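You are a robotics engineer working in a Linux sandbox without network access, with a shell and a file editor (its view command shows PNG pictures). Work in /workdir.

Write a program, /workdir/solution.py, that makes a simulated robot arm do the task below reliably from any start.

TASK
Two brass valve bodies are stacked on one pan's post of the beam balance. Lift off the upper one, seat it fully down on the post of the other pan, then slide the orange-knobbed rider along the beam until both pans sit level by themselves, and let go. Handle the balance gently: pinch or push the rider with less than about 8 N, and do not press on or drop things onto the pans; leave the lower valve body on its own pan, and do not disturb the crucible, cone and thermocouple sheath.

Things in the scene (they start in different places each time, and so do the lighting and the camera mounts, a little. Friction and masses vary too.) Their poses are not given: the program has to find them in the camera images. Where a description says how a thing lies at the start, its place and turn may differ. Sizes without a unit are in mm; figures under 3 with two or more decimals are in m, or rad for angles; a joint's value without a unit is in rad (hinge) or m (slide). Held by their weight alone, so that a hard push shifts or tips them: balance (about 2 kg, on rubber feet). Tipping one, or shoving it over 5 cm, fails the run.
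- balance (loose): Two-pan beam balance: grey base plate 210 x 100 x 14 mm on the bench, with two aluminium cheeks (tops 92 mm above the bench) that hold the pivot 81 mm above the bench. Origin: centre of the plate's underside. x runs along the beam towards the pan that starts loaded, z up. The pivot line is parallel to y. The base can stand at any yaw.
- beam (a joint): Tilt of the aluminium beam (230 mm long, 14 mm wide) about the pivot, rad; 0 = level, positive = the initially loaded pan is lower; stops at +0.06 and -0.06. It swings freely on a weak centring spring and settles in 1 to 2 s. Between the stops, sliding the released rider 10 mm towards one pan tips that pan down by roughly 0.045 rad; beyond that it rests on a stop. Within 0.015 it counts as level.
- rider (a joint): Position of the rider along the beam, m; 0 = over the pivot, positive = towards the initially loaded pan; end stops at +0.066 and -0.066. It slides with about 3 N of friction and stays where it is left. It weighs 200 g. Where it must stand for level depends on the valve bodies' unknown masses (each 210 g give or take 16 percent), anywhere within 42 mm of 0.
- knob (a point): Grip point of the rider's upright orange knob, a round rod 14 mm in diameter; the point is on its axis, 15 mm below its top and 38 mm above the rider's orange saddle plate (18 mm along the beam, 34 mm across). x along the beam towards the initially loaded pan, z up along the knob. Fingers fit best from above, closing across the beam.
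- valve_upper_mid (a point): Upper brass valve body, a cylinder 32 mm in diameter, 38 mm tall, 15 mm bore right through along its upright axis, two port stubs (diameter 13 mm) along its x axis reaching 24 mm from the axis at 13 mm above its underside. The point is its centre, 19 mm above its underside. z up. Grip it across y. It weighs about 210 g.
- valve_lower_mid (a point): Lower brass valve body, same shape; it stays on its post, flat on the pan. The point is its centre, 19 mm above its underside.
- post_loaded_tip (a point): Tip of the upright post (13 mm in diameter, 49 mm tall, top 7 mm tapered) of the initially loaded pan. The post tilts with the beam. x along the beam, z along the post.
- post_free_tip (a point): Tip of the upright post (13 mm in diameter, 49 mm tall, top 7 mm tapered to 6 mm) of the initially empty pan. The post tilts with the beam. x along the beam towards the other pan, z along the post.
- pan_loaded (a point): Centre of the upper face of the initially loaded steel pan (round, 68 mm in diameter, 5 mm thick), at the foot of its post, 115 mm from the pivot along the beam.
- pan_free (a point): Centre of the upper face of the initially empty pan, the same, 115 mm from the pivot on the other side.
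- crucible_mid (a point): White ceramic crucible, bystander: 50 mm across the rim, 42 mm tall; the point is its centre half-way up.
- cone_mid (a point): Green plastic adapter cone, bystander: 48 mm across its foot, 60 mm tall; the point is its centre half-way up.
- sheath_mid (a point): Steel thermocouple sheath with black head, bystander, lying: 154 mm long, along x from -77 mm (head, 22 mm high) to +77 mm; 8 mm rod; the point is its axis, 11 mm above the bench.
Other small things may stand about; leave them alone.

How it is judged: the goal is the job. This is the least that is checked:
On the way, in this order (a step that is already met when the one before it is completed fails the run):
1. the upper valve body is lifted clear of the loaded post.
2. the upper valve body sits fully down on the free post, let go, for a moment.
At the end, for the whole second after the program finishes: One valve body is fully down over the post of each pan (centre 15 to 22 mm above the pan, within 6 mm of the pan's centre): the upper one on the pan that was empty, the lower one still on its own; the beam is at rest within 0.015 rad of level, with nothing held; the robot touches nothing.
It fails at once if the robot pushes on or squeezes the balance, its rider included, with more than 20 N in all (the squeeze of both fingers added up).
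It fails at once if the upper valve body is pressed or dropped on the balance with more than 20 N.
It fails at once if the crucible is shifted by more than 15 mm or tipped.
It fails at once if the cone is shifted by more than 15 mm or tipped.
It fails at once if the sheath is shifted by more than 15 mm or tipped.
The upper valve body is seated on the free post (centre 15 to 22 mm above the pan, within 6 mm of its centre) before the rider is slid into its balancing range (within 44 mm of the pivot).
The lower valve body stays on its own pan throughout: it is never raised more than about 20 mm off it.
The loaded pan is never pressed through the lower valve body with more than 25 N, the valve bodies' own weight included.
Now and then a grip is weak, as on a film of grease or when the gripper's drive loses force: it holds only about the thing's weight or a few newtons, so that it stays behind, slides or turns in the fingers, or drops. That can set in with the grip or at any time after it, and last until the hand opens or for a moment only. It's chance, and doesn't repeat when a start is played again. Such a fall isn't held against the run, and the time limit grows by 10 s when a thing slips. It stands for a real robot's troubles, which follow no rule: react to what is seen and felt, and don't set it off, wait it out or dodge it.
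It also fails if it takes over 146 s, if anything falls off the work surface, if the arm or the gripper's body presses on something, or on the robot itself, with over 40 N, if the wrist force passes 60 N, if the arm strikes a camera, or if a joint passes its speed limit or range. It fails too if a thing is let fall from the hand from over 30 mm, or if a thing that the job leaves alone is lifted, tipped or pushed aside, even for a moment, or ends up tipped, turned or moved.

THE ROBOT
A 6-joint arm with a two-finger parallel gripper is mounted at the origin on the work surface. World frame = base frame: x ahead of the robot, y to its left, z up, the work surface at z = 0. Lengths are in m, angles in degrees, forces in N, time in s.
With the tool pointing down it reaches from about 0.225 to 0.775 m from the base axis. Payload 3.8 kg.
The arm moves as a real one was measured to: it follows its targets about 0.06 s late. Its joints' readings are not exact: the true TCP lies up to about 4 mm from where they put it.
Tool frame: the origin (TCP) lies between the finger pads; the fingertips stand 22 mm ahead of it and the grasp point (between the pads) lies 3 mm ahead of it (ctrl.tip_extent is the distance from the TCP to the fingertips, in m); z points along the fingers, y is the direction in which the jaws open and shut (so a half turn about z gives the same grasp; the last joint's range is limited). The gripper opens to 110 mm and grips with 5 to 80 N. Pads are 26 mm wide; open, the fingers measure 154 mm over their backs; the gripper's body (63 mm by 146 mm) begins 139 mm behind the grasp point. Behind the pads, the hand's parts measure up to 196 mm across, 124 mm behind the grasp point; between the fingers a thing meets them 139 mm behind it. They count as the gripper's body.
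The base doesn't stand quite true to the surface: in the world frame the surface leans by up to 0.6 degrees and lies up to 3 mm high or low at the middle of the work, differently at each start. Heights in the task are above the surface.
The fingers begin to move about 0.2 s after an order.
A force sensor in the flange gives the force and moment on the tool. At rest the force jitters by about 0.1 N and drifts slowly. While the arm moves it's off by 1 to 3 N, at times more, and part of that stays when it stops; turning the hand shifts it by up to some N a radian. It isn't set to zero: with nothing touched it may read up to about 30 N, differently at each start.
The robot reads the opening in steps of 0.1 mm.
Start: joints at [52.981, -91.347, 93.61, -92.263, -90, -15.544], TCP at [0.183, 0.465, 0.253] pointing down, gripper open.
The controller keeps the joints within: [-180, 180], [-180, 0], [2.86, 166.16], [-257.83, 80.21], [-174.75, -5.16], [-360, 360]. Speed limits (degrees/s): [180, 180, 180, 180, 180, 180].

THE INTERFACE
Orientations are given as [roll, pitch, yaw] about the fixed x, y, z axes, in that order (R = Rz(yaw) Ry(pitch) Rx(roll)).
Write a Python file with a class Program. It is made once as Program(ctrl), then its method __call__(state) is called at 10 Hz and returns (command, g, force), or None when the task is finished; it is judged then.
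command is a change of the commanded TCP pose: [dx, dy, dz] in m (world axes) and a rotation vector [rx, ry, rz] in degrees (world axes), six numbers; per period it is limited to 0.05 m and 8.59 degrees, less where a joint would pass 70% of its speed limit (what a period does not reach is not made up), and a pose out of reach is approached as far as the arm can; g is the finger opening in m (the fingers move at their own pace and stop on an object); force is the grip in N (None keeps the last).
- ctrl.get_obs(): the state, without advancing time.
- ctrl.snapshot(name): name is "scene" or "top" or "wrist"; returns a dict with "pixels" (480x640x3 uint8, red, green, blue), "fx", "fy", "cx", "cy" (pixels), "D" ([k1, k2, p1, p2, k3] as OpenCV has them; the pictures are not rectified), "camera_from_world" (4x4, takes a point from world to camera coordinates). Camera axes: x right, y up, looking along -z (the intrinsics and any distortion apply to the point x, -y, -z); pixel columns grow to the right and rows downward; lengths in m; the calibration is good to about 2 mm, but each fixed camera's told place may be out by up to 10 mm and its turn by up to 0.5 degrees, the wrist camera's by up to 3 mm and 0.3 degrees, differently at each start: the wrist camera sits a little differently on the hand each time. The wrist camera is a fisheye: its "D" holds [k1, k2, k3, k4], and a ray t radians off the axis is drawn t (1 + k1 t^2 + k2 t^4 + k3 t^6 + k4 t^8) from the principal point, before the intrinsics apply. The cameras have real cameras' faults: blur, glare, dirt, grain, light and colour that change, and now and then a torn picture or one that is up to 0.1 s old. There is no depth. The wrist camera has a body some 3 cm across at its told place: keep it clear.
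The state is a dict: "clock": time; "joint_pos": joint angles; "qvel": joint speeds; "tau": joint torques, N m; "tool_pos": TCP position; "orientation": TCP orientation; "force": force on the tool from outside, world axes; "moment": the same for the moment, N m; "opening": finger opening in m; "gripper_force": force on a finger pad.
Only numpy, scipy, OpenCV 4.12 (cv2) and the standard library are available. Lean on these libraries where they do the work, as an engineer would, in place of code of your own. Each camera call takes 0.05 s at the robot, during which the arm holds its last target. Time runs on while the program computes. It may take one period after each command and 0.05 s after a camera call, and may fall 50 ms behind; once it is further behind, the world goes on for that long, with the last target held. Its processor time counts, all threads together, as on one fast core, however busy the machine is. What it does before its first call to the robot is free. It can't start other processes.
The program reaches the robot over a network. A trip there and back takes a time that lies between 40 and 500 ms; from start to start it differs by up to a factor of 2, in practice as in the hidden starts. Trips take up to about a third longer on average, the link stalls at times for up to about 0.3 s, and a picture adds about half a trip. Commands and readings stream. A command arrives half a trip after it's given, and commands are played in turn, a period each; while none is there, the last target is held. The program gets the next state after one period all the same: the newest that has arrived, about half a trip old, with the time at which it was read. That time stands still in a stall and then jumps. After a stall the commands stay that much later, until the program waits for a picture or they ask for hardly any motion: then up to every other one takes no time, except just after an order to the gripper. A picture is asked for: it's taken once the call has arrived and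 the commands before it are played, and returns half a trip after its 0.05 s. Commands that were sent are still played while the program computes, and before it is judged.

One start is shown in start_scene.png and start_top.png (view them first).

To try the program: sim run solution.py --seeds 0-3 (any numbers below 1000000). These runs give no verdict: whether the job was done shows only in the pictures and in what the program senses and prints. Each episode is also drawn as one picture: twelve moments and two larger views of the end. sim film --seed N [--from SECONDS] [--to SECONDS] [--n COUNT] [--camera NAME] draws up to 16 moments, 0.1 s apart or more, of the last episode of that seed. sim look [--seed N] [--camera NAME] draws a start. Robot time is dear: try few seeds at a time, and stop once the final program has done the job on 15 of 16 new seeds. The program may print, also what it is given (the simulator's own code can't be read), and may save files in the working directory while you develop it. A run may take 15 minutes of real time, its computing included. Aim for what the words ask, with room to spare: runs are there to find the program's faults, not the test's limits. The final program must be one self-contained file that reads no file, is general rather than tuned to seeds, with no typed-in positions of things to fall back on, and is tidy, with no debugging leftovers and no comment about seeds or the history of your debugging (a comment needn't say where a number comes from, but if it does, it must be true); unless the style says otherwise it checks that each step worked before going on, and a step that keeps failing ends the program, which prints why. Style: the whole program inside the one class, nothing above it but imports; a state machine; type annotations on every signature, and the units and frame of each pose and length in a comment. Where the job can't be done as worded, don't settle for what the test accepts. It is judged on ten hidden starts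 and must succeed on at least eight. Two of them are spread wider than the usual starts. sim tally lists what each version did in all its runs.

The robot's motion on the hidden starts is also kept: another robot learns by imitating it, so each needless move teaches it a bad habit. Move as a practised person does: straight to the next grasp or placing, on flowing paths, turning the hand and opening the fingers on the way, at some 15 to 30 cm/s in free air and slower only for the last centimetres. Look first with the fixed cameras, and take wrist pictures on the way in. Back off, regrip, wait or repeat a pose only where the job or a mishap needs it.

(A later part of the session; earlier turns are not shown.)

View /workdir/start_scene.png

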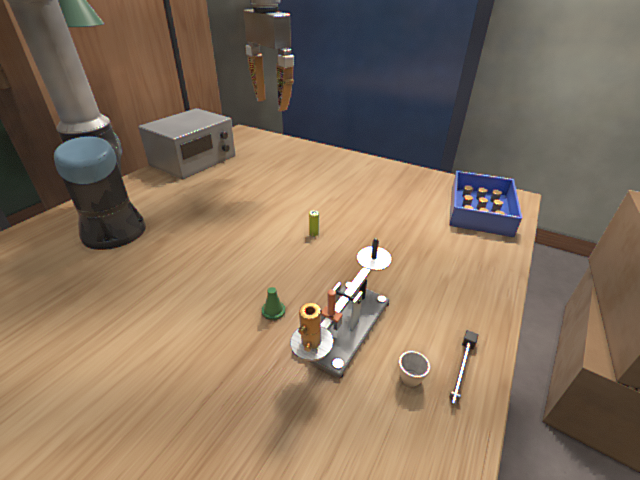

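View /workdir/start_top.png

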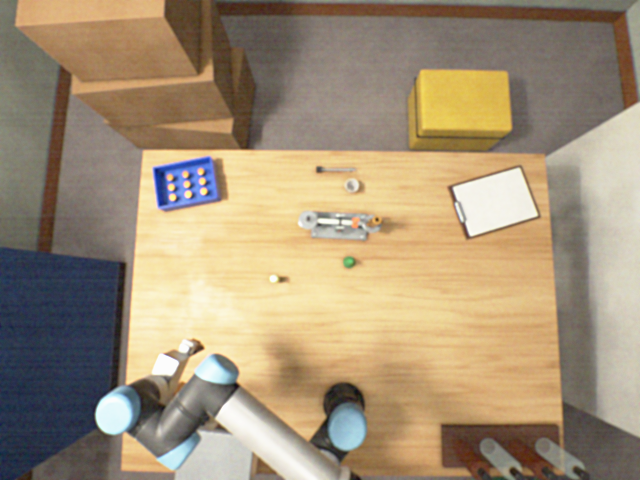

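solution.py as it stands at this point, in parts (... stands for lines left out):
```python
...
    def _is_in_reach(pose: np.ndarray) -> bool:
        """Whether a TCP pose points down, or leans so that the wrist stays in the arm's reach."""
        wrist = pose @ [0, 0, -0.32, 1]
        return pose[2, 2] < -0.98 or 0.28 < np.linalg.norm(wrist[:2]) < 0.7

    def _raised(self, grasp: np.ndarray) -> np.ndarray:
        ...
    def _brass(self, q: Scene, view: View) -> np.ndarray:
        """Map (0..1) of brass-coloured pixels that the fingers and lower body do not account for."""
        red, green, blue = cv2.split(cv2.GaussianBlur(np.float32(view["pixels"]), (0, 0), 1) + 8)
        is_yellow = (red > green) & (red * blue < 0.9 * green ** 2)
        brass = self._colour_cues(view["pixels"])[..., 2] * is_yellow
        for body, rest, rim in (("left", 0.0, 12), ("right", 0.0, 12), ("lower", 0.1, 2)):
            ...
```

```bash
cd /workdir; sed -i 's/0.28 < np.linalg.norm(wrist\[:2\]) < 0.7/0.35 < np.linalg.norm(wrist[:2]) < 0.72/; s/is_yellow = (red > green)/is_yellow = (red > 1.1 * green)/' solution.py; cat -n solution.py | sed -n 1,480p; awk 'length>100' solution.py | wc -l
```

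```bash
cd /workdir; cat -n solution.py | sed -n '481,$p'
```

```text
     1	from collections.abc import Callable, Generator, Iterable
     2	from itertools import product
     3	from typing import Any
     4	
     5	import cv2
     6	import numpy as np
     7	from scipy.ndimage import median_filter
     8	from scipy.spatial import ConvexHull
     9	from scipy.spatial.transform import Rotation
    10	
    11	
    12	class Program:
    13	    """Moves the upper valve body to the free post, then levels the balance with its rider.
    14	
    15	    Units are m, rad, N and s unless stated. A pose is a 4x4 matrix, in the world frame unless
    16	    stated. Frames:
    17	      base          centre of the plate's underside, x towards the initially loaded pan, z up
    18	      beam          at the pivot, tilting with the beam
    19	      loaded, free  centre of a pan's upper face, axes as the beam
    20	      rider         the beam frame, moved along x to the rider
    21	      lower, upper  centre of a valve body's underside, x along its stubs, z along its bore
    22	      tool          the TCP, z along the fingers; hand is the same with z pointing back
    23	    """
    24	
    25	    Command = tuple[np.ndarray, float, float]  # pose step (m, deg; world axes), opening m, grip N
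    26	    Steps = Generator[Command, None, Any]
    27	    Scene = dict[str, Any]                     # the estimated quantities, see __init__
    28	    View = dict[str, Any]                      # a wrist picture with its edge maps and poses
    29	
    30	    PERIOD = 0.1          # s
    31	    PIVOT_Z = 0.081       # m, base frame
    32	    STOP = 0.06           # rad, the beam's tilt on a stop
    33	    PAN_X = 0.115         # m, beam frame
    34	    PAN_Z = 0.0046        # m, beam frame
    35	    POST_H = 0.049        # m above the pan
    36	    VALVE_H = 0.038       # m
    37	    KNOB_TOP = 0.0595     # m, rider frame
    38	    KNOB_R = 0.007        # m
    39	    TILT_PER_M = 4.8      # rad of beam tilt per m of rider travel
    40	    SETTLING = 0.65       # s, time constant of the released beam
    41	    RIDER_RANGE = 0.042   # m, the level position lies within this of the pivot
    42	
    43	    TIP_Z = 0.007         # m, fingertips in the frame of the valve body they hold
    44	    PUSH_Z = 0.040        # m, fingertips in the rider frame when pushing the knob
    45	    WIDE = 0.070          # m, opening around a valve body
    46	    SHUT = 0.022          # m, opening ordered on a valve body; a lost one leaves room for the post
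    47	    NARROW = 0.056        # m, the same where there is little room
    48	    CAGE = 0.034          # m, opening around the knob, which leaves the beam free to swing
    49	    LIGHT_GRIP = 8.0      # N, while the valve body is on a post
    50	    CARRY_GRIP = 20.0     # N
    51	    FAST = 0.28           # m/s in free air
    52	    TURN = 1.35           # rad/s
    53	    LEVEL = 0.008         # rad, the tilt accepted as level
    54	    SEEN = 0.35           # share of a body's outline that must lie on edges in a picture
    55	    THERE = 0.45          # the same, to tell that a valve body is in a place at all
    56	    HAND_YAW = 0.0125     # rad about tool z, by which the hand stands off its joints' readings
    57	
    58	    BASE = ("x", "y", "z", "roll", "pitch", "yaw")
    59	    ROUGH = dict(zip(BASE, (0.01, 0.01, 0.005, 0.006, 0.006, 0.05)))  # m, rad: spread at first
    60	    UPPER = ("ux", "uy", "uz", "uroll", "upitch", "uyaw")
    61	    BALANCE = ("base", "beam", "loaded", "free", "rider", "lower")
    62	    FINGERS = ("left", "right")
    63	
    64	    def __init__(self, ctrl: Any) -> None:
    65	        self.ctrl = ctrl
    66	        self.solids = self._build_model()
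    67	        # BASE: the balance's pose; tilt, rider: its joints; lx, ly: the lower valve body on its
    68	        # pan; mx, my, mz: the wrist camera's offset from its told place, tool frame. The upper
    69	        # valve body's pose in the frame named by holder is that of UPPER times the pose lie;
    70	        # is_inverted: that pose stands at the end far from the stubs.
    71	        names = self.BASE + self.UPPER + ("rider", "lx", "ly", "mx", "my", "mz")
    72	        self.scene = dict.fromkeys(names, 0.0) | {
    73	            "tilt": self.STOP, "holder": "loaded", "uz": self.VALVE_H, "lie": np.eye(4),
    74	            "is_inverted": False}
    75	        self.obs: dict[str, Any] = {}
    76	        self.pose = np.eye(4)                  # commanded TCP pose
    77	        self.mount: np.ndarray | None = None   # told wrist camera pose, tool frame
    78	        self.opening, self.grip = 0.11, self.LIGHT_GRIP
    79	        self.held_at = np.zeros(3)             # m, the TCP when the valve body was last felt
    80	        self.overview: Program.View = {}       # the picture in which a dropped body was found
    81	        self.target = 0.0                      # m, beam frame: where to push the rider next
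    82	        self.side = -1                         # direction of the last push along beam x
    83	        self.give = {-1: 0.0019, 1: 0.0019}    # m by which a push falls short, per direction
    84	        self.bounds = [-self.RIDER_RANGE, self.RIDER_RANGE]  # m, beam frame: around level
    85	        self.tries: dict[str, int] = {}
    86	        self.machine = self._run()
    87	
    88	    def __call__(self, state: dict[str, Any]) -> Command | None:
    89	        self.obs = state
    90	        if state["gripper_force"] > 0.2:
    91	            self.held_at = state["tool_pos"]
    92	        return next(self.machine, None)
    93	
    94	    # ------------------------------------------------------------------ state machine
    95	
    96	    def _run(self) -> Steps:
    97	        """Each state yields commands and returns the name of the next state."""
    98	        states = {  # name: (method, how often it may be entered)
    99	            "locate": (self._locate, 3), "approach": (self._approach, 6),
   100	            "grasp": (self._grasp, 5), "carry": (self._carry, 5), "aim": (self._aim, 10),
   101	            "seat": (self._seat, 5), "inspect": (self._inspect, 5), "push": (self._push, 9),
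   102	            "read": (self._read, 12), "leave": (self._leave, 1), "find": (self._find, 6),
   103	            "fetch": (self._fetch, 5),
   104	        }
   105	        self.pose = self._frame(*self.obs["tool_pos"], *np.radians(self.obs["orientation"]))
   106	        name = "locate"
   107	        while name in states:
   108	            method, limit = states[name]
   109	            self.tries[name] = self.tries.get(name, 0) + 1
   110	            if self.tries[name] > limit:
   111	                name = f"stopped: step '{name}' did not work in {limit} tries"
   112	            else:
   113	                name = yield from method()
   114	        print(name)
   115	
   116	    def _locate(self) -> Steps:
   117	        """Find the balance roughly in the fixed cameras."""
   118	        score, x, y, yaw = self._search_balance([self.ctrl.snapshot(n) for n in ("top", "scene")])
   119	        if score < 1.5:
   120	            yield from self._hold(0.2)
   121	            return "locate"
   122	        self.scene.update(x=x, y=y, yaw=yaw, rider=0.056)
   123	        return "approach"
   124	
   125	    def _approach(self) -> Steps:
   126	        """Go over the stack and measure it with the wrist camera."""
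   127	        self.opening = self.WIDE
   128	        stack = self._frames(self.scene)["upper"]
   129	        yield from self._glide([(self._reach(stack, self.VALVE_H + 0.035), self.FAST, 0.0)])
   130	        view = yield from self._look()
   131	        q, fingers = self._fit_mount(self.scene, view)
   132	        bodies = self.BALANCE + ("upper",)
   133	        q = self._lock_on(q, view, bodies)
   134	        q = self._scan(q, view, ("rider",), {"rider": (0.016, 0.001)})
   135	        q = max((q | {"uyaw": yaw} for yaw in np.arange(-0.84, 0.85, 0.07)),
   136	                key=lambda trial: self._support(trial, view, ("stubs",)))
   137	        q, seen = self._fit(q, [view], bodies + ("stubs",), self.ROUGH | {
   138	            "rider": 0.005, "lx": 0.001, "ly": 0.001, "ux": 0.001, "uy": 0.001, "uyaw": 0.1})
   139	        if min(seen["base"], seen["loaded"], max(fingers.values())) < self.SEEN:
   140	            return "approach"
   141	        self.scene = q
   142	        if seen["upper"] < self.THERE:
   143	            return "find" if "carry" in self.tries else "approach"
   144	        return "grasp"
   145	
   146	    def _grasp(self) -> Steps:
   147	        """Close on the upper valve body, across its stubs."""
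   148	        valve = self._frames(self.scene)["upper"]
   149	        yield from self._glide([(self._reach(valve, self.TIP_Z), 0.13, 0.0)])
   150	        return (yield from self._close())
   151	
   152	    def _carry(self) -> Steps:
   153	        """Lift the valve body clear of posts and knob, and take it over the free post."""
   154	        self.grip = self.CARRY_GRIP
   155	        legs = [(self._raised(self.pose), 0.15, 0.0),
   156	                (self._place(self.POST_H + 0.025), self.FAST, 0.3)]
   157	        if (yield from self._glide(legs, self._is_holding, brake=True)):
   158	            return "aim"
   159	        return (yield from self._back_off())
   160	
   161	    def _aim(self) -> Steps:
   162	        """Measure the held valve body and the free pan in the same picture."""
   163	        self.grip = self.LIGHT_GRIP
   164	        view = yield from self._look()
   165	        if not self._is_holding():
   166	            return (yield from self._back_off())
   167	        q, seen = self._refit_balance(self.scene, view, {})
   168	        q, held = self._fit_held(q, view)
   169	        if min(seen["free"], held["upper"]) < self.SEEN:
   170	            return "aim"
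   171	        self.scene = q
   172	        return "seat"
   173	
   174	    def _seat(self) -> Steps:
   175	        """Lower the valve body over the post until the pan just yields, and let go."""
   176	        zero = self.obs["force"]
   177	        legs = [(self._place(self.POST_H + 0.002), 0.08, 0.0), (self._place(-0.002), 0.04, 0.25)]
   178	        if not (yield from self._glide(legs, lambda: self._is_holding() and self._is_light(zero, 7))):
   179	            if not self._is_holding():
   180	                return (yield from self._back_off())
   181	            yield from self._glide([(self._place(self.POST_H + 0.025), 0.1, 0.0)])
   182	            return "aim"
   183	        for depth in (-0.004, -0.006):  # m; the pan takes the weight, some 2 N, when it is reached
   184	            yield from self._arrive()
   185	            if self.obs["force"][2] - zero[2] > 1.5:
   186	                break
   187	            yield from self._glide([(self._place(depth), 0.02, 0.0)])
   188	        self.opening = 0.05
   189	        yield from self._hold(0.3)
   190	        self._expect_on("free")
   191	        return "inspect"
   192	
   193	    def _inspect(self) -> Steps:
   194	        """Go over the knob, jaws along the beam, and check from there that the body is seated."""
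   195	        over = self._at_knob(self.scene["rider"], self.scene["tilt"], 0.0)
   196	        over = over @ self._frame(z=self.PUSH_Z - self.KNOB_TOP - 0.02)
   197	        clear = self.pose.copy()
   198	        clear[2, 3] = max(over[2, 3], clear[2, 3])
   199	        yield from self._glide([(clear, 0.15, 0.0), (over, self.FAST, 0.3)], opening=self.CAGE)
   200	        view = yield from self._look()
   201	        q, seen = self._refit_balance(self.scene, view, {"rider": 0.002})
   202	        if min(seen["base"], seen["rider"], seen["lower"]) < self.SEEN:
   203	            return "inspect"
   204	        self.scene = q
   205	        return "push" if self._is_seated(q, view) else "find"
   206	
   207	    def _push(self) -> Steps:
   208	        """Push the knob to self.target with one finger pad, then stand clear of it.
   209	
   210	        The push first tips the beam onto a stop; the finger follows that arc, so that the rider
   211	        ends at a known place whatever the friction.
   212	        """
   213	        rider, tilt = self.scene["rider"], self.scene["tilt"]
   214	        side = 1 if self.target > rider else -1
   215	        ahead = side * (self.CAGE / 2 - self.KNOB_R + self.give[side])
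   216	        zero = self.obs["force"]
   217	        legs = [(self._at_knob(rider, tilt, 0.5 * ahead), 0.1, 0.0),
   218	                (self._at_knob(rider, side * self.STOP, ahead), 0.04, 0.15),
   219	                (self._at_knob(self.target, side * self.STOP, ahead), 0.06, 0.15),
   220	                (self._at_knob(self.target, 0.0, 0.0), 0.05, 0.0)]
   221	        if not (yield from self._glide(legs, lambda: self._is_light(zero, 10.0))):
   222	            yield from self._glide([(self.pose @ self._frame(z=-0.04), 0.1, 0.0)])
   223	            return "stopped: the rider resists with more than 10 N"
   224	        self.side = side
   225	        self.scene.update(rider=self.target, tilt=0.0)
   226	        yield from self._hold(0.6)
   227	        return "read"
   228	
   229	    def _read(self) -> Steps:
   230	        """Watch the beam settle, and work out from its tilt where the rider belongs."""
   231	        last = None  # (time s, tilt rad) in the picture before
   232	        for _ in range(8):
   233	            view = yield from self._look()
   234	            q = self._scan(self.scene, view, ("loaded", "free", "lower", "upper"),
   235	                           {"tilt": (0.12, 0.01)})
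   236	            q = self._scan(q, view, ("rider",), {"rider": (0.01, 0.001)})
   237	            q, seen = self._refit_balance(q, view, {"tilt": 0.05, "rider": 0.005})
   238	            if min(seen[body] for body in ("base", "loaded", "free", "rider")) < self.SEEN:
   239	                continue
   240	            self.scene = q
   241	            if last:
   242	                swing = q["tilt"] - last[1]
   243	                rest = q["tilt"] + swing / np.expm1(max(view["time"] - last[0], 0.4) / self.SETTLING)
   244	                if abs(rest) < self.LEVEL and abs(swing) < 0.004:
   245	                    return "leave"
   246	                if abs(rest) > self.LEVEL and abs(swing) < min(0.3 * abs(rest), 0.012):
   247	                    self._choose_target(q["rider"], rest)
   248	                    return "push"
   249	            last = view["time"], q["tilt"]
   250	        return "read"
   251	
   252	    def _choose_target(self, rider: float, tilt: float) -> None:
   253	        """Set the next rider position from its present one (m) and the tilt at rest (rad)."""
   254	        self.give[self.side] += 0.5 * np.clip(self.side * (self.target - rider), -0.003, 0.003)
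   255	        limit = self.STOP - 0.005  # rad; a tilt beyond this may be the stop's
   256	        span = limit / self.TILT_PER_M
   257	        if tilt > limit:
   258	            self.bounds[1] = rider - span
   259	            self.target = max(rider - 2 * span, np.mean(self.bounds))
   260	        elif tilt < -limit:
   261	            self.bounds[0] = rider + span
   262	            self.target = min(rider + 2 * span, np.mean(self.bounds))
   263	        else:
   264	            self.target = rider - tilt / self.TILT_PER_M
   265	
   266	    def _leave(self) -> Steps:
   267	        """Rise clear of the knob."""
   268	        yield from self._glide([(self.pose @ self._frame(z=-0.045), 0.15, 0.0)])
   269	        return "done: the valve body is moved and the beam is level"
   270	
   271	    def _back_off(self) -> Steps:
   272	        """With the valve body lost, rise clear and go and look where it most likely is."""
   273	        f = self._frames(self.scene)
   274	        gaps = {pan: np.linalg.norm((self.held_at - f[pan][:3, 3])[:2]) for pan in ("loaded", "free")}
   275	        pan = min(gaps, key=gaps.get)
   276	        self._expect_on(pan)
   277	        self.opening = 0.05
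   278	        clear = self.pose.copy()
   279	        clear[2, 3] = max(clear[2, 3], f["base"][2, 3] + 0.2)
   280	        yield from self._hold(0.2)
   281	        yield from self._glide([(clear, 0.15, 0.0)])
   282	        if gaps[pan] > 0.012:
   283	            return "find"
   284	        return "approach" if pan == "loaded" else "inspect"
   285	
   286	    def _find(self) -> Steps:
   287	        """Look for a dropped valve body from high over the balance."""
   288	        self.opening = 0.11
   289	        stands = ((0.075, 0.07), (-0.05, -0.07), (0.16, 0.0))  # m, tool frame: one for each look
   290	        over = self._reach(self._frames(self.scene)["base"], 0.31)
   291	        over = over @ self._frame(*stands[(self.tries["find"] - 1) % len(stands)])
   292	        yield from self._glide([(over, self.FAST, 0.0)])
   293	        view = yield from self._look()
   294	        q = self._lock_on(self.scene, view, self.BALANCE)
   295	        q, seen = self._refit_balance(q, view, {"tilt": 0.02, "rider": 0.003})
   296	        if seen["base"] < self.SEEN:
   297	            return "find"
   298	        self.scene = q
   299	        for pan, then in (("free", "inspect"), ("loaded", "approach")):
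   300	            self._expect_on(pan)
   301	            if self._is_seated(self.scene, view):
   302	                return then
   303	        found = self._search_valve(self.scene, view)
   304	        if not found:
   305	            return "find"
   306	        self.scene, self.overview = found, view
   307	        return "fetch"
   308	
   309	    def _fetch(self) -> Steps:
   310	        """Measure the dropped valve body from close by, and grip it where there is room."""
   311	        self.opening = self.WIDE
   312	        f = self._frames(self.scene)
   313	        centre = f["upper"] @ [0, 0, self.VALVE_H / 2, 1]
   314	        over = self.pose.copy()
   315	        over[:3, 3] = *centre[:2], max(centre[2] + 0.08, f["base"][2, 3] + 0.21)
   316	        yield from self._glide([(over, self.FAST, 0.0)])
   317	        view = yield from self._look()
   318	        q, _ = self._refit_balance(self.scene, view, {})
   319	        drift = self._frames(q)["base"] @ np.linalg.inv(f["base"])
   320	        q, seen = self._fit_dropped(q, view, self.overview | {"tool": drift @ self.overview["tool"]})
   321	        if seen < 0.5:
   322	            return "find"
   323	        for self.scene in (q, self._inverted(q)):
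   324	            grasp = self._plan_grasp()
   325	            if grasp is not None:
   326	                break
   327	        else:
   328	            return "stopped: the dropped valve body lies where the fingers cannot grip it"
   329	        if self.scene["is_inverted"]:
   330	            print("the dropped valve body can only be gripped to go on the post upside down")
   331	        self.opening = self.NARROW
   332	        yield from self._glide([(self._raised(grasp), self.FAST, 0.0), (grasp, 0.12, 0.2)])
   333	        return (yield from self._close())
   334	
   335	    # ------------------------------------------------------------------ hand poses
   336	
   337	    @staticmethod
   338	    def _frame(x: float = 0.0, y: float = 0.0, z: float = 0.0,
   339	               roll: float = 0.0, pitch: float = 0.0, yaw: float = 0.0) -> np.ndarray:
   340	        pose = np.eye(4)
   341	        pose[:3, 3] = x, y, z
   342	        if roll or pitch or yaw:
   343	            pose[:3, :3] = Rotation.from_euler("xyz", [roll, pitch, yaw]).as_matrix()
   344	        return pose
   345	
   346	    def _reach(self, frame: np.ndarray, height: float) -> np.ndarray:
   347	        """TCP pose pointing down frame's z, tips at height (m) in it, jaws along its y."""
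   348	        pose = frame @ self._frame(z=height + self.ctrl.tip_extent, roll=np.pi)
   349	        return pose if pose[:3, 0] @ self.pose[:3, 0] > 0 else pose @ self._frame(yaw=np.pi)
   350	
   351	    def _place(self, height: float) -> np.ndarray:
   352	        """TCP pose that puts the held body's underside at height (m) on the free post's axis.
   353	
   354	        The jaws keep their heading as nearly as the arm's reach allows.
   355	        """
   356	        f = self._frames(self.scene)
   357	        in_valve = np.linalg.inv(f["upper"]) @ self.pose
   358	        jaws = f["free"][:3, :3].T @ self.pose[:3, 1]
   359	        keep = np.arctan2(jaws[1], jaws[0]) - np.arctan2(in_valve[1, 1], in_valve[0, 1])
   360	        poses = [f["free"] @ self._frame(z=height, yaw=keep + turn) @ in_valve
   361	                 for turn in sorted(np.radians(np.arange(-180, 180, 15)), key=abs)]
   362	        return next(filter(self._is_in_reach, poses), poses[0])
   363	
   364	    @staticmethod
   365	    def _is_in_reach(pose: np.ndarray) -> bool:
   366	        """Whether a TCP pose points down, or leans so that the wrist stays in the arm's reach."""
   367	        wrist = pose @ [0, 0, -0.32, 1]
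   368	        return pose[2, 2] < -0.98 or 0.35 < np.linalg.norm(wrist[:2]) < 0.72
   369	
   370	    def _raised(self, grasp: np.ndarray) -> np.ndarray:
   371	        """The TCP pose grasp, lifted until the valve body clears posts and knob by 0.03 m."""
   372	        f = self._frames(self.scene)
   373	        up = f["upper"][:3, 2] if f["upper"][2, 2] > 0.9 else np.array([0.0, 0.0, 1.0])
   374	        height = (np.linalg.inv(f["base"]) @ f["upper"])[2, 3]
   375	        return self._frame(*up * max(0.172 - height, 0.03)) @ grasp
   376	
   377	    def _plan_grasp(self) -> np.ndarray | None:
   378	        """The most upright TCP pose that grips the valve body's upper end and touches nothing."""
   379	        f = self._frames(self.scene)
   380	        options = []
   381	        for spin, lean, depth in product(np.radians(np.arange(0, 360, 15)),
   382	                                         np.radians(np.arange(-45, 46, 15)), (0.018, 0.011, 0.004)):
   383	            grasp = (f["upper"] @ self._frame(z=0.031, pitch=lean, yaw=spin)
   384	                     @ self._frame(z=self.ctrl.tip_extent - depth, roll=np.pi))
   385	            slant = np.arccos(-grasp[2, 2])
   386	            if slant < 0.9 and abs(grasp[2, 1]) < 0.35 and self._is_in_reach(grasp):
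   387	                turn = Rotation.from_matrix(grasp[:3, :3] @ self.pose[:3, :3].T).magnitude()
   388	                options.append((slant + abs(lean) + 0.2 * turn - 40 * depth, grasp))
   389	        finger = np.vstack([s["edges"][::2, 0] for s in self.solids if s["body"] == "left"])
   390	        finger = np.vstack([finger, finger * [0, 1, 1]])
   391	        body = np.array(list(product((-0.1, -0.032, 0.032), np.linspace(-0.08, 0.08, 9),
   392	                                     (-0.2,)))).tolist()
   393	        body += product((-0.032, 0.032), np.linspace(-0.08, 0.08, 9), (-0.125,))
   394	
   395	        def hand(opening: float) -> np.ndarray:  # points on the hand, m, tool frame
   396	            left = finger + [0, opening / 2, 0]
   397	            points = np.vstack([left, left * [1, -1, 1], body])
   398	            return np.c_[points, np.ones(len(points))]
   399	
   400	        for _, grasp in sorted(options, key=lambda option: option[0]):
   401	            shut = grasp @ hand(0.032).T
   402	            path = np.hstack([shut] + [pose @ hand(self.NARROW).T
   403	                                       for pose in np.linspace(grasp, self._raised(grasp), 8)])
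   404	            if ((np.linalg.inv(f["base"]) @ path)[2].min() > 0.002
   405	                    and self._clearance(f, shut, ("stubs",)) > 0.0015
   406	                    and self._clearance(f, path, self.BALANCE) > 0.0015):
   407	                return grasp
   408	        return None
   409	
   410	    def _at_knob(self, rider: float, tilt: float, ahead: float) -> np.ndarray:
   411	        """TCP pose with the tips at the knob's push height, ahead (m, base x) of its axis."""
   412	        x = rider + self.PUSH_Z * tilt + ahead
   413	        spot = self._frame(x, 0.0, self.PIVOT_Z - rider * tilt, yaw=np.pi / 2)
   414	        return self._reach(self._frames(self.scene)["base"] @ spot, self.PUSH_Z)
   415	
   416	    def _moved(self, q: Scene, holder: str, pose: np.ndarray) -> Scene:
   417	        """q with the upper valve body at pose in holder's frame; UPPER turns it about its centre."""
   418	        centre = (pose @ [0, 0, self.VALVE_H / 2, 1])[:3]
   419	        return q | dict(zip(self.UPPER, [*centre, 0.0, 0.0, 0.0]),
   420	                        holder=holder, lie=self._frame(*-centre) @ pose)
   421	
   422	    def _expect_on(self, pan: str) -> None:
   423	        """Take the upper valve body to be down on that pan's post."""
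   424	        f = self._frames(self.scene)
   425	        stubs = f[pan][:3, :3].T @ f["upper"][:3, 0]
   426	        self.scene.update(dict.fromkeys(self.UPPER, 0.0), holder=pan, lie=np.eye(4),
   427	                          uz=self.VALVE_H if pan == "loaded" else 0.0,
   428	                          uyaw=np.arctan2(stubs[1], stubs[0]))
   429	
   430	    # ------------------------------------------------------------------ motion
   431	
   432	    def _hold(self, seconds: float) -> Steps:
   433	        for _ in range(round(seconds / self.PERIOD)):
   434	            yield np.zeros(6), self.opening, self.grip
   435	
   436	    def _arrive(self) -> Steps:
   437	        """Hold until the readings, which lag by the network's trip, show the commanded place."""
   438	        for _ in range(12):
   439	            if np.linalg.norm(self.obs["tool_pos"] - self.pose[:3, 3]) < 0.0005:
   440	                return
   441	            yield from self._hold(self.PERIOD)
   442	
   443	    def _glide(self, legs: list[tuple[np.ndarray, float, float]],
   444	               guard: Callable[[], bool] | None = None, brake: bool = False,
   445	               opening: float | None = None) -> Steps:
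   446	        """Move through legs of (TCP pose, top speed m/s, overlap with the leg before in s).
   447	
   448	        The legs' smooth speed profiles add up, which rounds the corners. The fingers go to
   449	        opening (m) half-way. Returns False once guard() does, stopping dead unless brake is set.
   450	        """
   451	        steps, start, end = np.zeros((0, 6)), self.pose, 0
   452	        for goal, speed, overlap in legs:
   453	            shift = goal[:3, 3] - start[:3, 3]
   454	            turn = Rotation.from_matrix(goal[:3, :3] @ start[:3, :3].T).as_rotvec()
   455	            cruise = max(np.linalg.norm(shift) / speed, np.linalg.norm(turn) / self.TURN)
   456	            ramp = np.clip(cruise, 0.15, 0.5)
   457	            count = int(np.ceil(max(cruise + ramp, 2 * ramp) / self.PERIOD))
   458	            times = (np.arange(count) + 0.5) * self.PERIOD
   459	            pace = np.sin(np.minimum(np.minimum(times, times[::-1]) / ramp, 1) * np.pi / 2) ** 2
   460	            first = max(end - round(overlap / self.PERIOD), 0)
   461	            end = first + count
   462	            steps = np.pad(steps, ((0, max(end - len(steps), 0)), (0, 0)))
   463	            steps[first:end] += np.outer(pace / pace.sum(), np.r_[shift, turn])
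   464	            start = goal
   465	        for index, step in enumerate(steps):
   466	            if guard and not guard():
   467	                for share in (0.6, 0.25) if brake else ():
   468	                    yield self._step(step * share)
   469	                return False
   470	            if opening and index >= len(steps) / 2:
   471	                self.opening = opening
   472	            yield self._step(step)
   473	        return True
   474	
   475	    def _step(self, step: np.ndarray) -> Command:
   476	        """Command a shift (m) and rotation vector (rad) of the TCP, world axes."""
   477	        self.pose = self.pose.copy()
   478	        self.pose[:3, 3] += step[:3]
   479	        self.pose[:3, :3] = Rotation.from_rotvec(step[3:]).as_matrix() @ self.pose[:3, :3]
   480	        return np.r_[step[:3], np.degrees(step[3:])], self.opening, self.grip
10
```

```text
   481	
   482	    def _close(self) -> Steps:
   483	        """Close on the valve body, anew if the grip feels weak; returns the next state's name."""
   484	        wide = self.opening
   485	        for _ in range(3):
   486	            self.opening, self.grip = self.SHUT, self.LIGHT_GRIP
   487	            closed = 0
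   488	            for _ in range(25):
   489	                yield from self._hold(self.PERIOD)
   490	                closed += self.obs["opening"] < 0.034
   491	                if closed and self._is_holding() and self.obs["gripper_force"] > self.grip / 2:
   492	                    f = self._frames(self.scene)
   493	                    self.scene = self._moved(self.scene, "hand", np.linalg.inv(f["hand"]) @ f["upper"])
   494	                    return "carry"
   495	                if closed > 4:
   496	                    break
   497	            if not self._is_holding():
   498	                break
   499	            self.opening = wide
   500	            yield from self._hold(0.6)
   501	            while self.obs["opening"] < 0.034:
   502	                yield from self._hold(self.PERIOD)
   503	        self.held_at = self.obs["tool_pos"]
   504	        return (yield from self._back_off())
   505	
   506	    def _is_light(self, zero: np.ndarray, limit: float) -> bool:
   507	        """Whether the force on the tool is within limit (N) of zero (N, world axes)."""
   508	        return bool(np.linalg.norm(self.obs["force"] - zero) < limit)
   509	
   510	    def _is_holding(self) -> bool:
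   511	        return self.obs["opening"] > self.SHUT + 0.003
   512	
   513	    # ------------------------------------------------------------------ fixed cameras
   514	
   515	    @staticmethod
   516	    def _project_fixed(shot: dict[str, Any], points: np.ndarray) -> np.ndarray:
   517	        """Pixels of world points (m, any leading shape) in a fixed camera's picture."""
   518	        pose = shot["camera_from_world"]
   519	        local = (points @ pose[:3, :3].T + pose[:3, 3]) * [1, -1, -1]
   520	        xy = local[..., :2] / np.maximum(local[..., 2:], 0.05)
   521	        r2 = np.minimum((xy ** 2).sum(-1, keepdims=True), 2.0)
   522	        xy = xy * (1 + shot["D"][0] * r2 + shot["D"][1] * r2 ** 2)
   523	        return (xy * [shot["fx"], shot["fy"]] + [shot["cx"], shot["cy"]]).astype(np.float32)
   524	
   525	    @staticmethod
   526	    def _colour_cues(pixels: np.ndarray) -> np.ndarray:
   527	        """Maps (0..1) of how grey, how orange and how brassy a pixel is against the bench."""
   528	        red, green, blue = cv2.split(np.log(cv2.GaussianBlur(np.float32(pixels), (0, 0), 1) + 8))
   529	        hues = cv2.merge([blue - red, red - green, green - blue])
   530	        bench = median_filter(cv2.resize(hues, (40, 30), interpolation=cv2.INTER_AREA), (9, 9, 1))
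   531	        bench = cv2.resize(bench, pixels.shape[1::-1])
   532	        scale = np.full_like(bench, 0.25)
   533	        scale[..., 0] = np.maximum(-0.6 * bench[..., 0], 0.1)
   534	        return np.clip((hues - bench) / scale, 0, 1)
   535	
   536	    def _search_balance(self, shots: list[dict[str, Any]]) -> tuple[float, float, float, float]:
   537	        """Best (score, world x m, world y m, yaw rad) of a colour template of the balance."""
   538	        cell, rim = 0.005, 42  # m; cells of margin around the searched area
   539	        xs, ys = np.arange(0.0, 1.0, cell), np.arange(-0.65, 0.65, cell)
   540	        ground = np.stack(np.meshgrid(xs, ys, [0.0], indexing="ij"), -1)[:, :, 0]
   541	        along, turns = np.linspace(-0.09, 0.09, 7), np.arange(6) * np.pi / 3
   542	        template = [  # colour cue, height m, points (m, base frame), weight
   543	            (0, 0.014, [(x, y) for x in along for y in (-0.038, 0, 0.038)], 1.0),
   544	            (0, 0.014, [(x, y) for x in along for y in (-0.085, 0.085)]
   545	             + [(x, y) for x in (-0.19, 0.19) for y in (-0.04, 0, 0.04)], -1.0),
   546	            (0, 0.095, [(0.022 * np.cos(a) - self.PAN_X, 0.022 * np.sin(a)) for a in turns], 0.5),
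   547	            (1, 0.115, [(0.058, 0)], 0.5),
   548	            (2, 0.140, [(0.118, 0)], 0.5),
   549	        ]
   550	        cues = [self._colour_cues(shot["pixels"]) for shot in shots]
   551	        layers = []
   552	        for cue, height, points, weight in template:
   553	            layer = np.zeros(ground.shape[:2], np.float32)
   554	            for shot, maps in zip(shots, cues):
   555	                pixels = self._project_fixed(shot, ground + [0, 0, height])
   556	                flat = cv2.remap(maps[..., cue], pixels, None, cv2.INTER_LINEAR)
   557	                layer += cv2.dilate(flat, None) if len(points) == 1 else flat
   558	            layers.append((cv2.GaussianBlur(layer, (0, 0), 1.2) * weight / len(points), points))
   559	        found = []
   560	        for yaw in np.radians(np.arange(0, 360, 4)):
   561	            turn = self._frame(yaw=yaw)[:2, :2]
   562	            score = np.zeros((len(xs) - 2 * rim, len(ys) - 2 * rim), np.float32)
   563	            for layer, points in layers:
   564	                for i, j in np.rint(points @ turn.T / cell).astype(int) + rim:
   565	                    score += layer[i:i + score.shape[0], j:j + score.shape[1]]
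   566	            i, j = np.unravel_index(score.argmax(), score.shape)
   567	            found.append((float(score[i, j]), xs[i + rim], ys[j + rim], yaw))
   568	        return max(found)
   569	
   570	    # ------------------------------------------------------------------ edge model
   571	
   572	    @staticmethod
   573	    def _solid(body: str, corners: np.ndarray, weight: float = 1.0,
   574	               rimmed: bool = False) -> dict[str, Any]:
   575	        """Convex solid (m, body frame): its face planes and points along its edges.
   576	
   577	        Edges count where they form the outline; with rimmed, those of the end faces always do.
   578	        A solid of weight 0 only hides others.
   579	        """
   580	        hull, rows = ConvexHull(corners), []
   581	        for i, (triangle, neighbours) in enumerate(zip(hull.simplices, hull.neighbors)):
   582	            for k, j in enumerate(neighbours):
   583	                normals = hull.equations[[i, j], :3]
   584	                if j > i and normals[0] @ normals[1] < 0.9999:
   585	                    a, b = corners[np.delete(triangle, k)]
   586	                    length = np.linalg.norm(b - a)
   587	                    count = max(1, round(length / 0.003))
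   588	                    rows += [[a + (b - a) * (n + 0.5) / count, (b - a) / length, *normals]
   589	                             for n in range(count)]
   590	        edges = np.array(rows)  # point, direction and the two faces' normals
   591	        return {"body": body, "weight": weight, "edges": edges,
   592	                "planes": np.unique(hull.equations.round(7), axis=0),
   593	                "always": rimmed & (np.abs(edges[:, 2:, 2]).max(1) > 0.999)}
   594	
   595	    def _build_model(self) -> list[dict[str, Any]]:
   596	        """The balance, valve bodies and fingers as they appear in pictures (m, body frames)."""
   597	        def box(xs: Iterable[float], ys: Iterable[float], zs: Iterable[float]) -> np.ndarray:
   598	            return np.array([(x, y, z) for x in xs for y in ys for z in zs])
   599	
   600	        def rod(rings: list[tuple[float, float]], sides: int) -> np.ndarray:
   601	            grow = 2 / (1 + np.cos(np.pi / sides))
   602	            return np.array([(grow * radius * np.cos(a), grow * radius * np.sin(a), z)
   603	                             for radius, z in rings for a in np.arange(sides) * 2 * np.pi / sides])
   604	
   605	        solid = self._solid
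   606	        axle = rod([(0.004, -0.028), (0.004, 0.028)], 8)[:, [0, 2, 1]] + [0, 0, self.PIVOT_Z]
   607	        screw = rod([(0.0087, 0.0176), (0.0087, 0.0186)], 12)
   608	        stubs = rod([(0.0065, -0.024), (0.0065, 0.024)], 12)[:, [2, 1, 0]] + [0, 0, 0.013]
   609	        finger = np.array([(x, y, z) for x in (-0.0122, 0.0122) for y, z in (
   610	            (0, 0.022), (0.0037, 0.022), (0.029, -0.035), (0.0398, -0.085), (0, -0.098))])
   611	        model = [
   612	            solid("base", box((-0.1046, 0.1046), (-0.0497, 0.0497), (0.0047, 0.0115))),
   613	            solid("base", axle, 0.0),
   614	            solid("beam", box((-0.115, 0.115), (-0.0065, 0.0065), (0.0, 0.0004))),
   615	            solid("beam", box((-0.115, 0.115), (-0.0065, 0.0065), (-0.01, 0.0)), 0.0),
   616	            solid("rider", box((-0.009, 0.009), (-0.017, 0.017), (0.0046, 0.0076))),
   617	            solid("rider", rod([(0.0066, 0.0076), (0.0066, self.KNOB_TOP)], 16)),
   618	            solid("stubs", stubs, 0.5),
   619	        ]
   620	        for side, pan, valve, jaw in ((1, "loaded", "lower", "left"), (-1, "free", "upper", "right")):
   621	            model += [
   622	                solid("base", box((-0.0145, 0.0145), (side * 0.0199, side * 0.0243),
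   623	                                  (0.012, 0.091)), 0.5),
   624	                solid("base", screw + [side * 0.09, 0.037, 0], 0.5),
   625	                solid("base", screw + [side * 0.09, -0.037, 0], 0.5),
   626	                solid(pan, rod([(0.0338, -0.0005), (0.0338, 0)], 48)),
   627	                solid(pan, rod([(0.032, -0.005), (0.0335, 0)], 24), 0.0),
   628	                solid(pan, rod([(0.0065, 0), (0.0065, 0.0414), (0.003, 0.0484)], 12)),
   629	                solid(valve, rod([(0.0153, 0), (0.0153, self.VALVE_H)], 32), rimmed=True),
   630	                solid(valve, rod([(0.0081, 0), (0.0081, self.VALVE_H)], 20), rimmed=True),
   631	                solid(jaw, finger * [1, side, 1]),
   632	                solid(jaw, box((-0.017, 0.017), (side * 0.017, side * 0.052), (-0.13, -0.085)), 0.0),
   633	            ]
   634	        return model
   635	
   636	    def _frames(self, q: Scene, view: View | None = None) -> dict[str, np.ndarray]:
   637	        """World poses of all bodies, with the hand as in view or else as commanded."""
   638	        frame = self._frame
   639	        tool = view["tool"] if view else self.pose
   640	        base = frame(*[q[name] for name in self.BASE])
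   641	        beam = base @ frame(z=self.PIVOT_Z, pitch=q["tilt"])
   642	        f = {"base": base, "beam": beam, "rider": beam @ frame(q["rider"]),
   643	             "loaded": beam @ frame(self.PAN_X, 0, self.PAN_Z),
   644	             "free": beam @ frame(-self.PAN_X, 0, self.PAN_Z), "hand": tool * [1, -1, -1, 1]}
   645	        f["lower"] = f["loaded"] @ frame(q["lx"], q["ly"])
   646	        f["upper"] = f[q["holder"]] @ frame(*[q[name] for name in self.UPPER]) @ q["lie"]
   647	        f["stubs"] = f["upper"] @ frame(z=0.012 * q["is_inverted"])
   648	        if view:
   649	            f["left"] = tool @ frame(y=view["opening"] / 2)
   650	            f["right"] = tool @ frame(y=-view["opening"] / 2)
   651	            f["camera"] = tool @ frame(q["mx"], q["my"], q["mz"]) @ self.mount
   652	        return f
   653	
   654	    def _clearance(self, f: dict[str, np.ndarray], points: np.ndarray,
   655	                   bodies: Iterable[str]) -> float:
   656	        """Least distance (m, negative inside) of world points (4 x n) from the bodies at f."""
   657	        return min((solid["planes"] @ np.linalg.inv(f[solid["body"]]) @ points).max(0).min()
   658	                   for solid in self.solids if solid["body"] in bodies)
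   659	
   660	    def _draw(self, q: Scene, view: View, parts: dict[str, np.ndarray]) -> np.ndarray:
   661	        """Fisheye pixels of points given per body (m, body frames), in the order of parts."""
   662	        f = self._frames(q, view)
   663	        from_world = np.linalg.inv(f["camera"])
   664	        poses = [from_world @ f[body] for body in parts]
   665	        local = np.vstack([p @ t[:3, :3].T + t[:3, 3] for p, t in zip(parts.values(), poses)])
   666	        if not len(local):
   667	            return np.zeros((0, 2))
   668	        return cv2.fisheye.distortPoints((local[:, :2] / local[:, 2:] * [-1, 1])[None],
   669	                                         view["lens"], view["D"])[0]
   670	
   671	    def _outline(self, q: Scene, view: View, bodies: Iterable[str]) -> dict[str, Any]:
   672	        """The bodies' visible edge points: parts (m, body frames), pixels, normals, weights."""
   673	        f = self._frames(q, view)
   674	        eye = f["camera"][:, 3]
   675	        into = {body: np.linalg.inv(pose) for body, pose in f.items()}
   676	        found: dict[str, list[np.ndarray]] = {body: [] for body in bodies}
   677	        for solid in self.solids:
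   678	            if solid["weight"] and solid["body"] in found:
   679	                edges = solid["edges"]
   680	                sight = (into[solid["body"]] @ eye)[:3] - edges[:, 0]
   681	                facing = np.einsum("nij,nj->ni", edges[:, 2:], sight)
   682	                edges = edges[(facing.prod(1) < 0) | solid["always"]]
   683	                found[solid["body"]].append(
   684	                    np.c_[edges[:, 0], edges[:, 1], np.full(len(edges), solid["weight"])])
   685	        rows = {body: np.vstack(found[body]) for body in found}
   686	        world = np.vstack([r[:, :3] @ f[b][:3, :3].T + f[b][:3, 3] for b, r in rows.items()])
   687	        pixels = self._draw(q, view, {b: r[:, :3] for b, r in rows.items()})
   688	        along = self._draw(q, view, {b: r[:, :3] + 0.001 * r[:, 3:6] for b, r in rows.items()})
   689	        along -= pixels
   690	        length = np.linalg.norm(along, axis=1)
   691	        keep = (pixels > 8).all(1) & (pixels < [632, 440]).all(1) & (length > 0.2)
   692	        for solid in self.solids:  # clip each line of sight against the slightly shrunk solid
   693	            planes = solid["planes"] @ into[solid["body"]] + [0, 0, 0, 0.0003]
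   694	            near, far = planes @ eye, world[keep] @ planes[:, :3].T + planes[:, 3]
   695	            cross = near / (near - far + 1e-15)
   696	            keep[keep] = (np.where(far < near, cross, 0).max(1, initial=0)
   697	                          > np.where(far < near, 1, cross).min(1, initial=1))
   698	        owner = np.concatenate([[body] * len(r) for body, r in rows.items()])
   699	        return {"parts": {b: r[keep[owner == b], :3] for b, r in rows.items()},
   700	                "body": owner[keep], "pixels": pixels[keep],
   701	                "normals": along[keep, ::-1] * [1, -1] / length[keep, None],
   702	                "weights": np.vstack(list(rows.values()))[keep, 6]}
   703	
   704	    def _jacobian(self, q: Scene, view: View, outline: dict[str, Any],
   705	                  names: Iterable[str]) -> np.ndarray:
   706	        """Pixel motion of the outline per unit of each named quantity."""
   707	        moved = [self._draw(q | {name: q[name] + 1e-5}, view, outline["parts"]) for name in names]
   708	        return (np.stack(moved, -1) - outline["pixels"][..., None]) / 1e-5
< truncated lines 229-250 >
...f.obs["clock"],
   731	                       "opening": self.obs["opening"], "lens": lens,
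   732	                       "sharp": tensor, "soft": cv2.GaussianBlur(tensor, (0, 0), 1.0)}
   733	
   734	    @staticmethod
   735	    def _contrast(tensor: np.ndarray, pixels: np.ndarray, normals: np.ndarray) -> np.ndarray:
   736	        """Colour gradient along each point's normal, at pixels[point, trial]."""
   737	        picked = cv2.remap(tensor, np.float32(pixels), None, cv2.INTER_LINEAR)
   738	        x, y = np.float32(normals.T)
   739	        return np.sqrt(np.abs(np.einsum("ntk,kn->nt", picked, [x * x, 2 * x * y, y * y])))
   740	
   741	    def _scan(self, q: Scene, view: View, bodies: Iterable[str],
   742	              grid: dict[str, tuple[float, float]]) -> Scene:
   743	        """Best match on a grid around q; grid gives each quantity's (half range, step)."""
   744	        outline = self._outline(q, view, bodies)
   745	        if not len(outline["pixels"]):
   746	            return q
   747	        axes = [np.arange(-round(half / step), round(half / step) + 1) * step
   748	                for half, step in grid.values()]
   749	        trials = np.reshape(np.meshgrid(*axes), (len(grid), -1))
   750	        moves = (self._jacobian(q, view, outline, grid) @ trials).transpose(0, 2, 1)
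   751	        contrast = self._contrast(view["soft"], outline["pixels"][:, None] + moves,
   752	                                  outline["normals"])
   753	        best = trials[:, (outline["weights"] @ (contrast / (contrast + 4))).argmax()]
   754	        return q | {name: q[name] + change for name, change in zip(grid, best)}
   755	
   756	    def _support(self, q: Scene, view: View, bodies: Iterable[str]) -> float:
   757	        """Mean edge contrast (0..1) under the bodies' outline."""
   758	        outline = self._outline(q, view, bodies)
   759	        if not len(outline["pixels"]):
   760	            return 0.0
   761	        contrast = self._contrast(view["soft"], outline["pixels"][:, None], outline["normals"])
   762	        return float((contrast / (contrast + 4)).sum() / (len(contrast) + 25))
   763	
   764	    def _match(self, q: Scene, view: View, bodies: Iterable[str], names: Iterable[str],
   765	               radius: float) -> list[np.ndarray]:
   766	        """For each outline point: its body, weight, the gap (pixels) to the nearest strong edge
   767	        within radius, trust in that edge (0..1), and its motion across the edge per unit of names.
   768	        """
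   769	        outline = self._outline(q, view, bodies)
   770	        normals = outline["normals"]
   771	        if not len(normals):
   772	            return []
   773	        offsets = np.arange(-radius, radius + 0.01, 0.125)
   774	        trials = outline["pixels"][:, None] + offsets[:, None] * normals[:, None]
   775	        profile = cv2.GaussianBlur(self._contrast(view["sharp"], trials, normals), (17, 1), 3)
   776	        inner, offsets = profile[:, 1:-1], offsets[1:-1]
   777	        peaks = inner * (inner > profile[:, :-2]) * (inner >= profile[:, 2:])
   778	        best = (peaks * np.exp(-(offsets / radius) ** 2)).argmax(1)
   779	        power = peaks[np.arange(len(best)), best] ** 2
   780	        slopes = np.einsum("ni,nik->nk", normals, self._jacobian(q, view, outline, names))
   781	        return [outline["body"], outline["weights"], offsets[best], power / (power + 9), slopes]
   782	
   783	    def _fit(self, prior: Scene, views: list[View], bodies: Iterable[str], spread: dict[str, float],
   784	             radii: Iterable[float] = (4, 3, 2, 2)) -> tuple[Scene, dict[str, float]]:
   785	        """Pull the outline onto the pictures' edges, searching within radii (pixels) in turn.
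   786	
   787	        spread holds the standard deviations of the fitted quantities about prior. Also returns,
   788	        per body, the share of its outline that lies on an edge.
   789	        """
   790	        q, sigma = prior, np.array(list(spread.values()))
   791	        for radius in radii:
   792	            matches = [self._match(q, view, bodies, spread, radius) for view in views]
   793	            if not all(matches):
   794	                return prior, dict.fromkeys(bodies, 0.0)
   795	            owner, weights, gaps, trust, slopes = map(np.concatenate, zip(*matches))
   796	            slopes *= sigma
   797	            pull = np.array([prior[name] - q[name] for name in spread]) / sigma
   798	            change = np.zeros(len(sigma))
   799	            for _ in range(8):  # reweighted least squares with a Cauchy loss
   800	                misses = (gaps - slopes @ change) / (radius / 4)
   801	                weighted = slopes.T * (2 * trust * weights / (1 + misses ** 2))
   802	                change = np.linalg.solve(weighted @ slopes + np.eye(len(sigma)),
   803	                                         weighted @ gaps + pull)
   804	            q = q | {name: q[name] + step for name, step in zip(spread, change * sigma)}
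   805	        hits = trust * (np.abs(gaps - slopes @ change) < 1)
   806	        return q, {body: hits[owner == body].sum() / ((owner == body).sum() + 3) for body in bodies}
   807	
   808	    def _fit_mount(self, q: Scene, view: View) -> tuple[Scene, dict[str, float]]:
   809	        """Find where the wrist camera really sits from the fingers' outline."""
   810	        q = self._scan(q | {"mx": 0.0, "my": 0.0, "mz": 0.0}, view, self.FINGERS,
   811	                       {"mx": (0.004, 0.0005), "my": (0.004, 0.0005), "mz": (0.003, 0.0015)})
   812	        return self._fit(q, [view], self.FINGERS, dict.fromkeys(("mx", "my", "mz"), 0.002))
   813	
   814	    def _fit_held(self, q: Scene, view: View) -> tuple[Scene, dict[str, float]]:
   815	        """Fit the valve body in the hand: as gripped, else slid down, else also turned."""
   816	        bodies = ("upper", "stubs")
   817	        play = {"uy": 0.0005, "upitch": 0.01}
   818	        slid = self._scan(q, view, bodies, {"uz": (0.026, 0.001)})
   819	        slid, seen = self._fit(slid, [view], bodies, play | {"uz": 0.005})
   820	        if abs(slid["uz"] - q["uz"]) < 0.0025:
   821	            slid, seen = self._fit(q, [view], bodies, play | {"ux": 0.001, "uz": 0.0005})
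   822	        if seen["upper"] > self.SEEN:
   823	            return slid, seen
   824	        trials = [self._scan(q | {"upitch": q["upitch"] + turn}, view, bodies,
   825	                             {"ux": (0.016, 0.001), "uz": (0.026, 0.002)})
   826	                  for turn in np.arange(-0.6, 0.61, 0.1)]
   827	        turned = max(trials, key=lambda trial: self._support(trial, view, bodies))
   828	        return self._fit(turned, [view], bodies, play | {"ux": 0.002, "uz": 0.002, "upitch": 0.05})
   829	
   830	    def _is_seated(self, q: Scene, view: View) -> bool:
   831	        """Whether the upper valve body is seen where q has it, down on its post."""
   832	        fitted, seen = self._fit(q, [view], ("upper",), {"ux": 0.001, "uy": 0.001, "uz": 0.003})
   833	        return seen["upper"] > self.THERE and fitted["uz"] < q["uz"] + 0.003
   834	
   835	    def _lock_on(self, q: Scene, view: View, bodies: tuple[str, ...]) -> Scene:
   836	        """Find the balance when q may be some centimetres out."""
   837	        grid = {"x": (0.03, 0.003), "y": (0.03, 0.003), "yaw": (0.1, 0.03)}
   838	        q = self._scan(q, view, bodies, grid)
   839	        return self._fit(q, [view], bodies, self.ROUGH, (6, 5, 4, 3))[0]
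   840	
   841	    def _refit_balance(self, q: Scene, view: View,
   842	                       extra: dict[str, float]) -> tuple[Scene, dict[str, float]]:
   843	        """Update the balance's pose, which seems to shift a little as the arm moves."""
   844	        bodies = self.BALANCE + (("upper",) if q["holder"] in ("loaded", "free") else ())
   845	        q = self._scan(q, view, bodies, {"x": (0.005, 0.001), "y": (0.005, 0.001)})
   846	        spread = dict(zip(self.BASE, (0.003, 0.003, 0.001, 0.004, 0.004, 0.004)))
   847	        return self._fit(q, [view], bodies, spread | extra)
   848	
   849	    # ------------------------------------------------------------------ a dropped valve body
   850	
   851	    def _brass(self, q: Scene, view: View) -> np.ndarray:
   852	        """Map (0..1) of brass-coloured pixels that the fingers and lower body do not account for."""
   853	        red, green, blue = cv2.split(cv2.GaussianBlur(np.float32(view["pixels"]), (0, 0), 1) + 8)
   854	        is_yellow = (red > 1.1 * green) & (red * blue < 0.9 * green ** 2)
   855	        brass = self._colour_cues(view["pixels"])[..., 2] * is_yellow
   856	        for body, rest, rim in (("left", 0.0, 12), ("right", 0.0, 12), ("lower", 0.1, 2)):
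   857	            points = np.vstack([s["edges"][:, 0] for s in self.solids if s["body"] == body])
   858	            hull = cv2.convexHull(np.int32(self._draw(q, view, {body: points})))
   859	            keep = cv2.fillConvexPoly(np.ones_like(brass), hull, rest)
   860	            brass *= cv2.polylines(keep, [hull], True, rest, rim)
   861	        return brass
   862	
   863	    def _plausibility(self, q: Scene, view: View, brass: np.ndarray) -> float:
   864	        """How well the upper valve body fits at q (0..1): on edges, on brass, in nothing else."""
   865	        ring = [(np.cos(a), np.sin(a), 1.0) for a in np.arange(12) * np.pi / 6]
   866	        f = self._frames(q)
   867	        wall = np.vstack([np.multiply(ring, [0.012, 0.012, z]) for z in (0.012, 0.022, 0.032)])
   868	        wall = f["upper"] @ np.c_[wall, np.ones(len(wall))].T
   869	        if min(self._clearance(f, wall, self.BALANCE),
   870	               (np.linalg.inv(f["base"]) @ wall)[2].min()) < -0.003:
   871	            return 0.0
   872	        rims = np.vstack([np.multiply(ring, [0.016, 0.016, z]) for z in (0.0, self.VALVE_H)])
   873	        hull = cv2.convexHull(np.int32(np.rint(self._draw(q, view, {"upper": rims}))))
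   874	        inside = cv2.fillConvexPoly(np.zeros(brass.shape, np.uint8), hull, 1)
   875	        around = cv2.polylines(np.zeros_like(inside), [hull], True, 1, 12) & ~inside
   876	        colour = cv2.mean(brass, inside)[0] - cv2.mean(brass, around)[0]
   877	        return self._support(q, view, ("upper",)) * max(colour - 0.1, 0.0)
   878	
   879	    def _lies(self, centre: np.ndarray) -> list[np.ndarray]:
   880	        """Poses (base frame) of a valve body standing or lying with its centre at centre (m)."""
   881	        turns = [np.eye(4)] + [self._frame(roll=np.pi / 2, yaw=yaw)
   882	                               for yaw in np.arange(12) * np.pi / 12]
   883	        return [self._frame(*centre) @ turn @ self._frame(z=-self.VALVE_H / 2) for turn in turns]
   884	
   885	    def _inverted(self, q: Scene) -> Scene:
   886	        """The same valve body, with its frame moved to the bore's other end."""
   887	        return q | {"lie": q["lie"] @ self._frame(z=self.VALVE_H, roll=np.pi),
   888	                    "is_inverted": not q["is_inverted"]}
   889	
   890	    def _search_valve(self, q: Scene, view: View) -> Scene | None:
   891	        """Try the upper valve body standing and lying at each brassy spot near the balance."""
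   892	        brass = self._brass(q, view)
   893	        around = np.array([(0.35 * np.cos(a), 0.35 * np.sin(a), 0) for a in np.arange(0, 6.3, 0.2)])
   894	        border = np.int32(self._draw(q, view, {"base": around}))
   895	        spots = cv2.GaussianBlur(brass, (0, 0), 6) * cv2.fillPoly(np.zeros_like(brass), [border], 1)
   896	        f = self._frames(q, view)
   897	        camera = np.linalg.inv(f["base"]) @ f["camera"]
   898	        trials, shifts = [], dict.fromkeys(("ux", "uy"), (0.012, 0.001))
   899	        for _ in range(3):
   900	            spot = cv2.minMaxLoc(spots[:420])[3]
   901	            cv2.circle(spots, spot, 25, 0, -1)
   902	            x, y = cv2.fisheye.undistortPoints(np.float64([[spot]]), view["lens"], view["D"])[0, 0]
   903	            ray = camera[:3, :3] @ [x, -y, -1]
   904	            for height in (0.02, 0.102, 0.14):  # m, the centre when on the bench, beam or stack
   905	                centre = camera[:3, 3] + ray * (height - camera[2, 3]) / ray[2]
   906	                if height < 0.05 or (np.abs(centre[:2]) < [0.16, 0.04]).all():
   907	                    trials += [self._scan(self._moved(q, "base", pose), view, ("upper",), shifts)
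   908	                               for pose in self._lies(centre)]
   909	        best, seen = self._fit_best(trials, [view], brass)
   910	        return best if seen > self.SEEN else None
   911	
   912	    def _fit_best(self, trials: list[Scene], views: list[View],
   913	                  brass: np.ndarray) -> tuple[Scene, float]:
   914	        """Fit the upper valve body from the likeliest trials; returns the best and its share seen."""
   915	        fits = []
   916	        for trial in sorted(trials, key=lambda q: -self._plausibility(q, views[0], brass))[:8]:
   917	            lean = 0.005 if trial["uz"] < 0.035 else 0.15  # rad; on the bench it is level
   918	            spread = dict(zip(self.UPPER, (0.003, 0.003, 0.005, lean, lean, 0.15)))
   919	            fits.append(self._fit(trial, views, ("upper",), spread))
   920	        scores = [self._plausibility(fit, views[0], brass) * seen["upper"] for fit, seen in fits]
   921	        best, seen = fits[np.argmax(scores)]
   922	        return best, seen["upper"] if max(scores) > 0 else 0.0
   923	
   924	    def _fit_dropped(self, q: Scene, view: View, overview: View) -> tuple[Scene, float]:
   925	        """Fit the dropped valve body's whole pose to the overview and a closer picture."""
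   926	        views = [view, overview]
   927	        f = self._frames(q, overview)
   928	        ray = [q[name] for name in self.UPPER[:3]] - (np.linalg.inv(f["base"]) @ f["camera"])[:3, 3]
   929	        ray /= np.linalg.norm(ray)
   930	        trials = [q | {name: q[name] + depth * part for name, part in zip(self.UPPER, ray)}
   931	                  for depth in np.arange(-0.09, 0.091, 0.003)]
   932	        brass = self._brass(q, view)
   933	        q, _ = self._fit_best(trials, views, brass)
   934	        shifts = dict.fromkeys(("ux", "uy"), (0.005, 0.001))
   935	        trials = [self._scan(self._moved(q, "base", pose), view, ("upper",), shifts)
   936	                  for pose in self._lies([q[name] for name in self.UPPER[:3]])]
   937	        q, seen = self._fit_best([q] + trials, views, brass)
   938	        trials = [q | {"lie": q["lie"] @ self._frame(yaw=spin), "is_inverted": is_inverted}
   939	                  for spin in np.arange(24) * np.pi / 24 for is_inverted in (False, True)]
   940	        q = max(trials, key=lambda trial: sum(self._support(trial, v, ("stubs",)) for v in views))
   941	        return self._inverted(q) if q["is_inverted"] else q, seen
```

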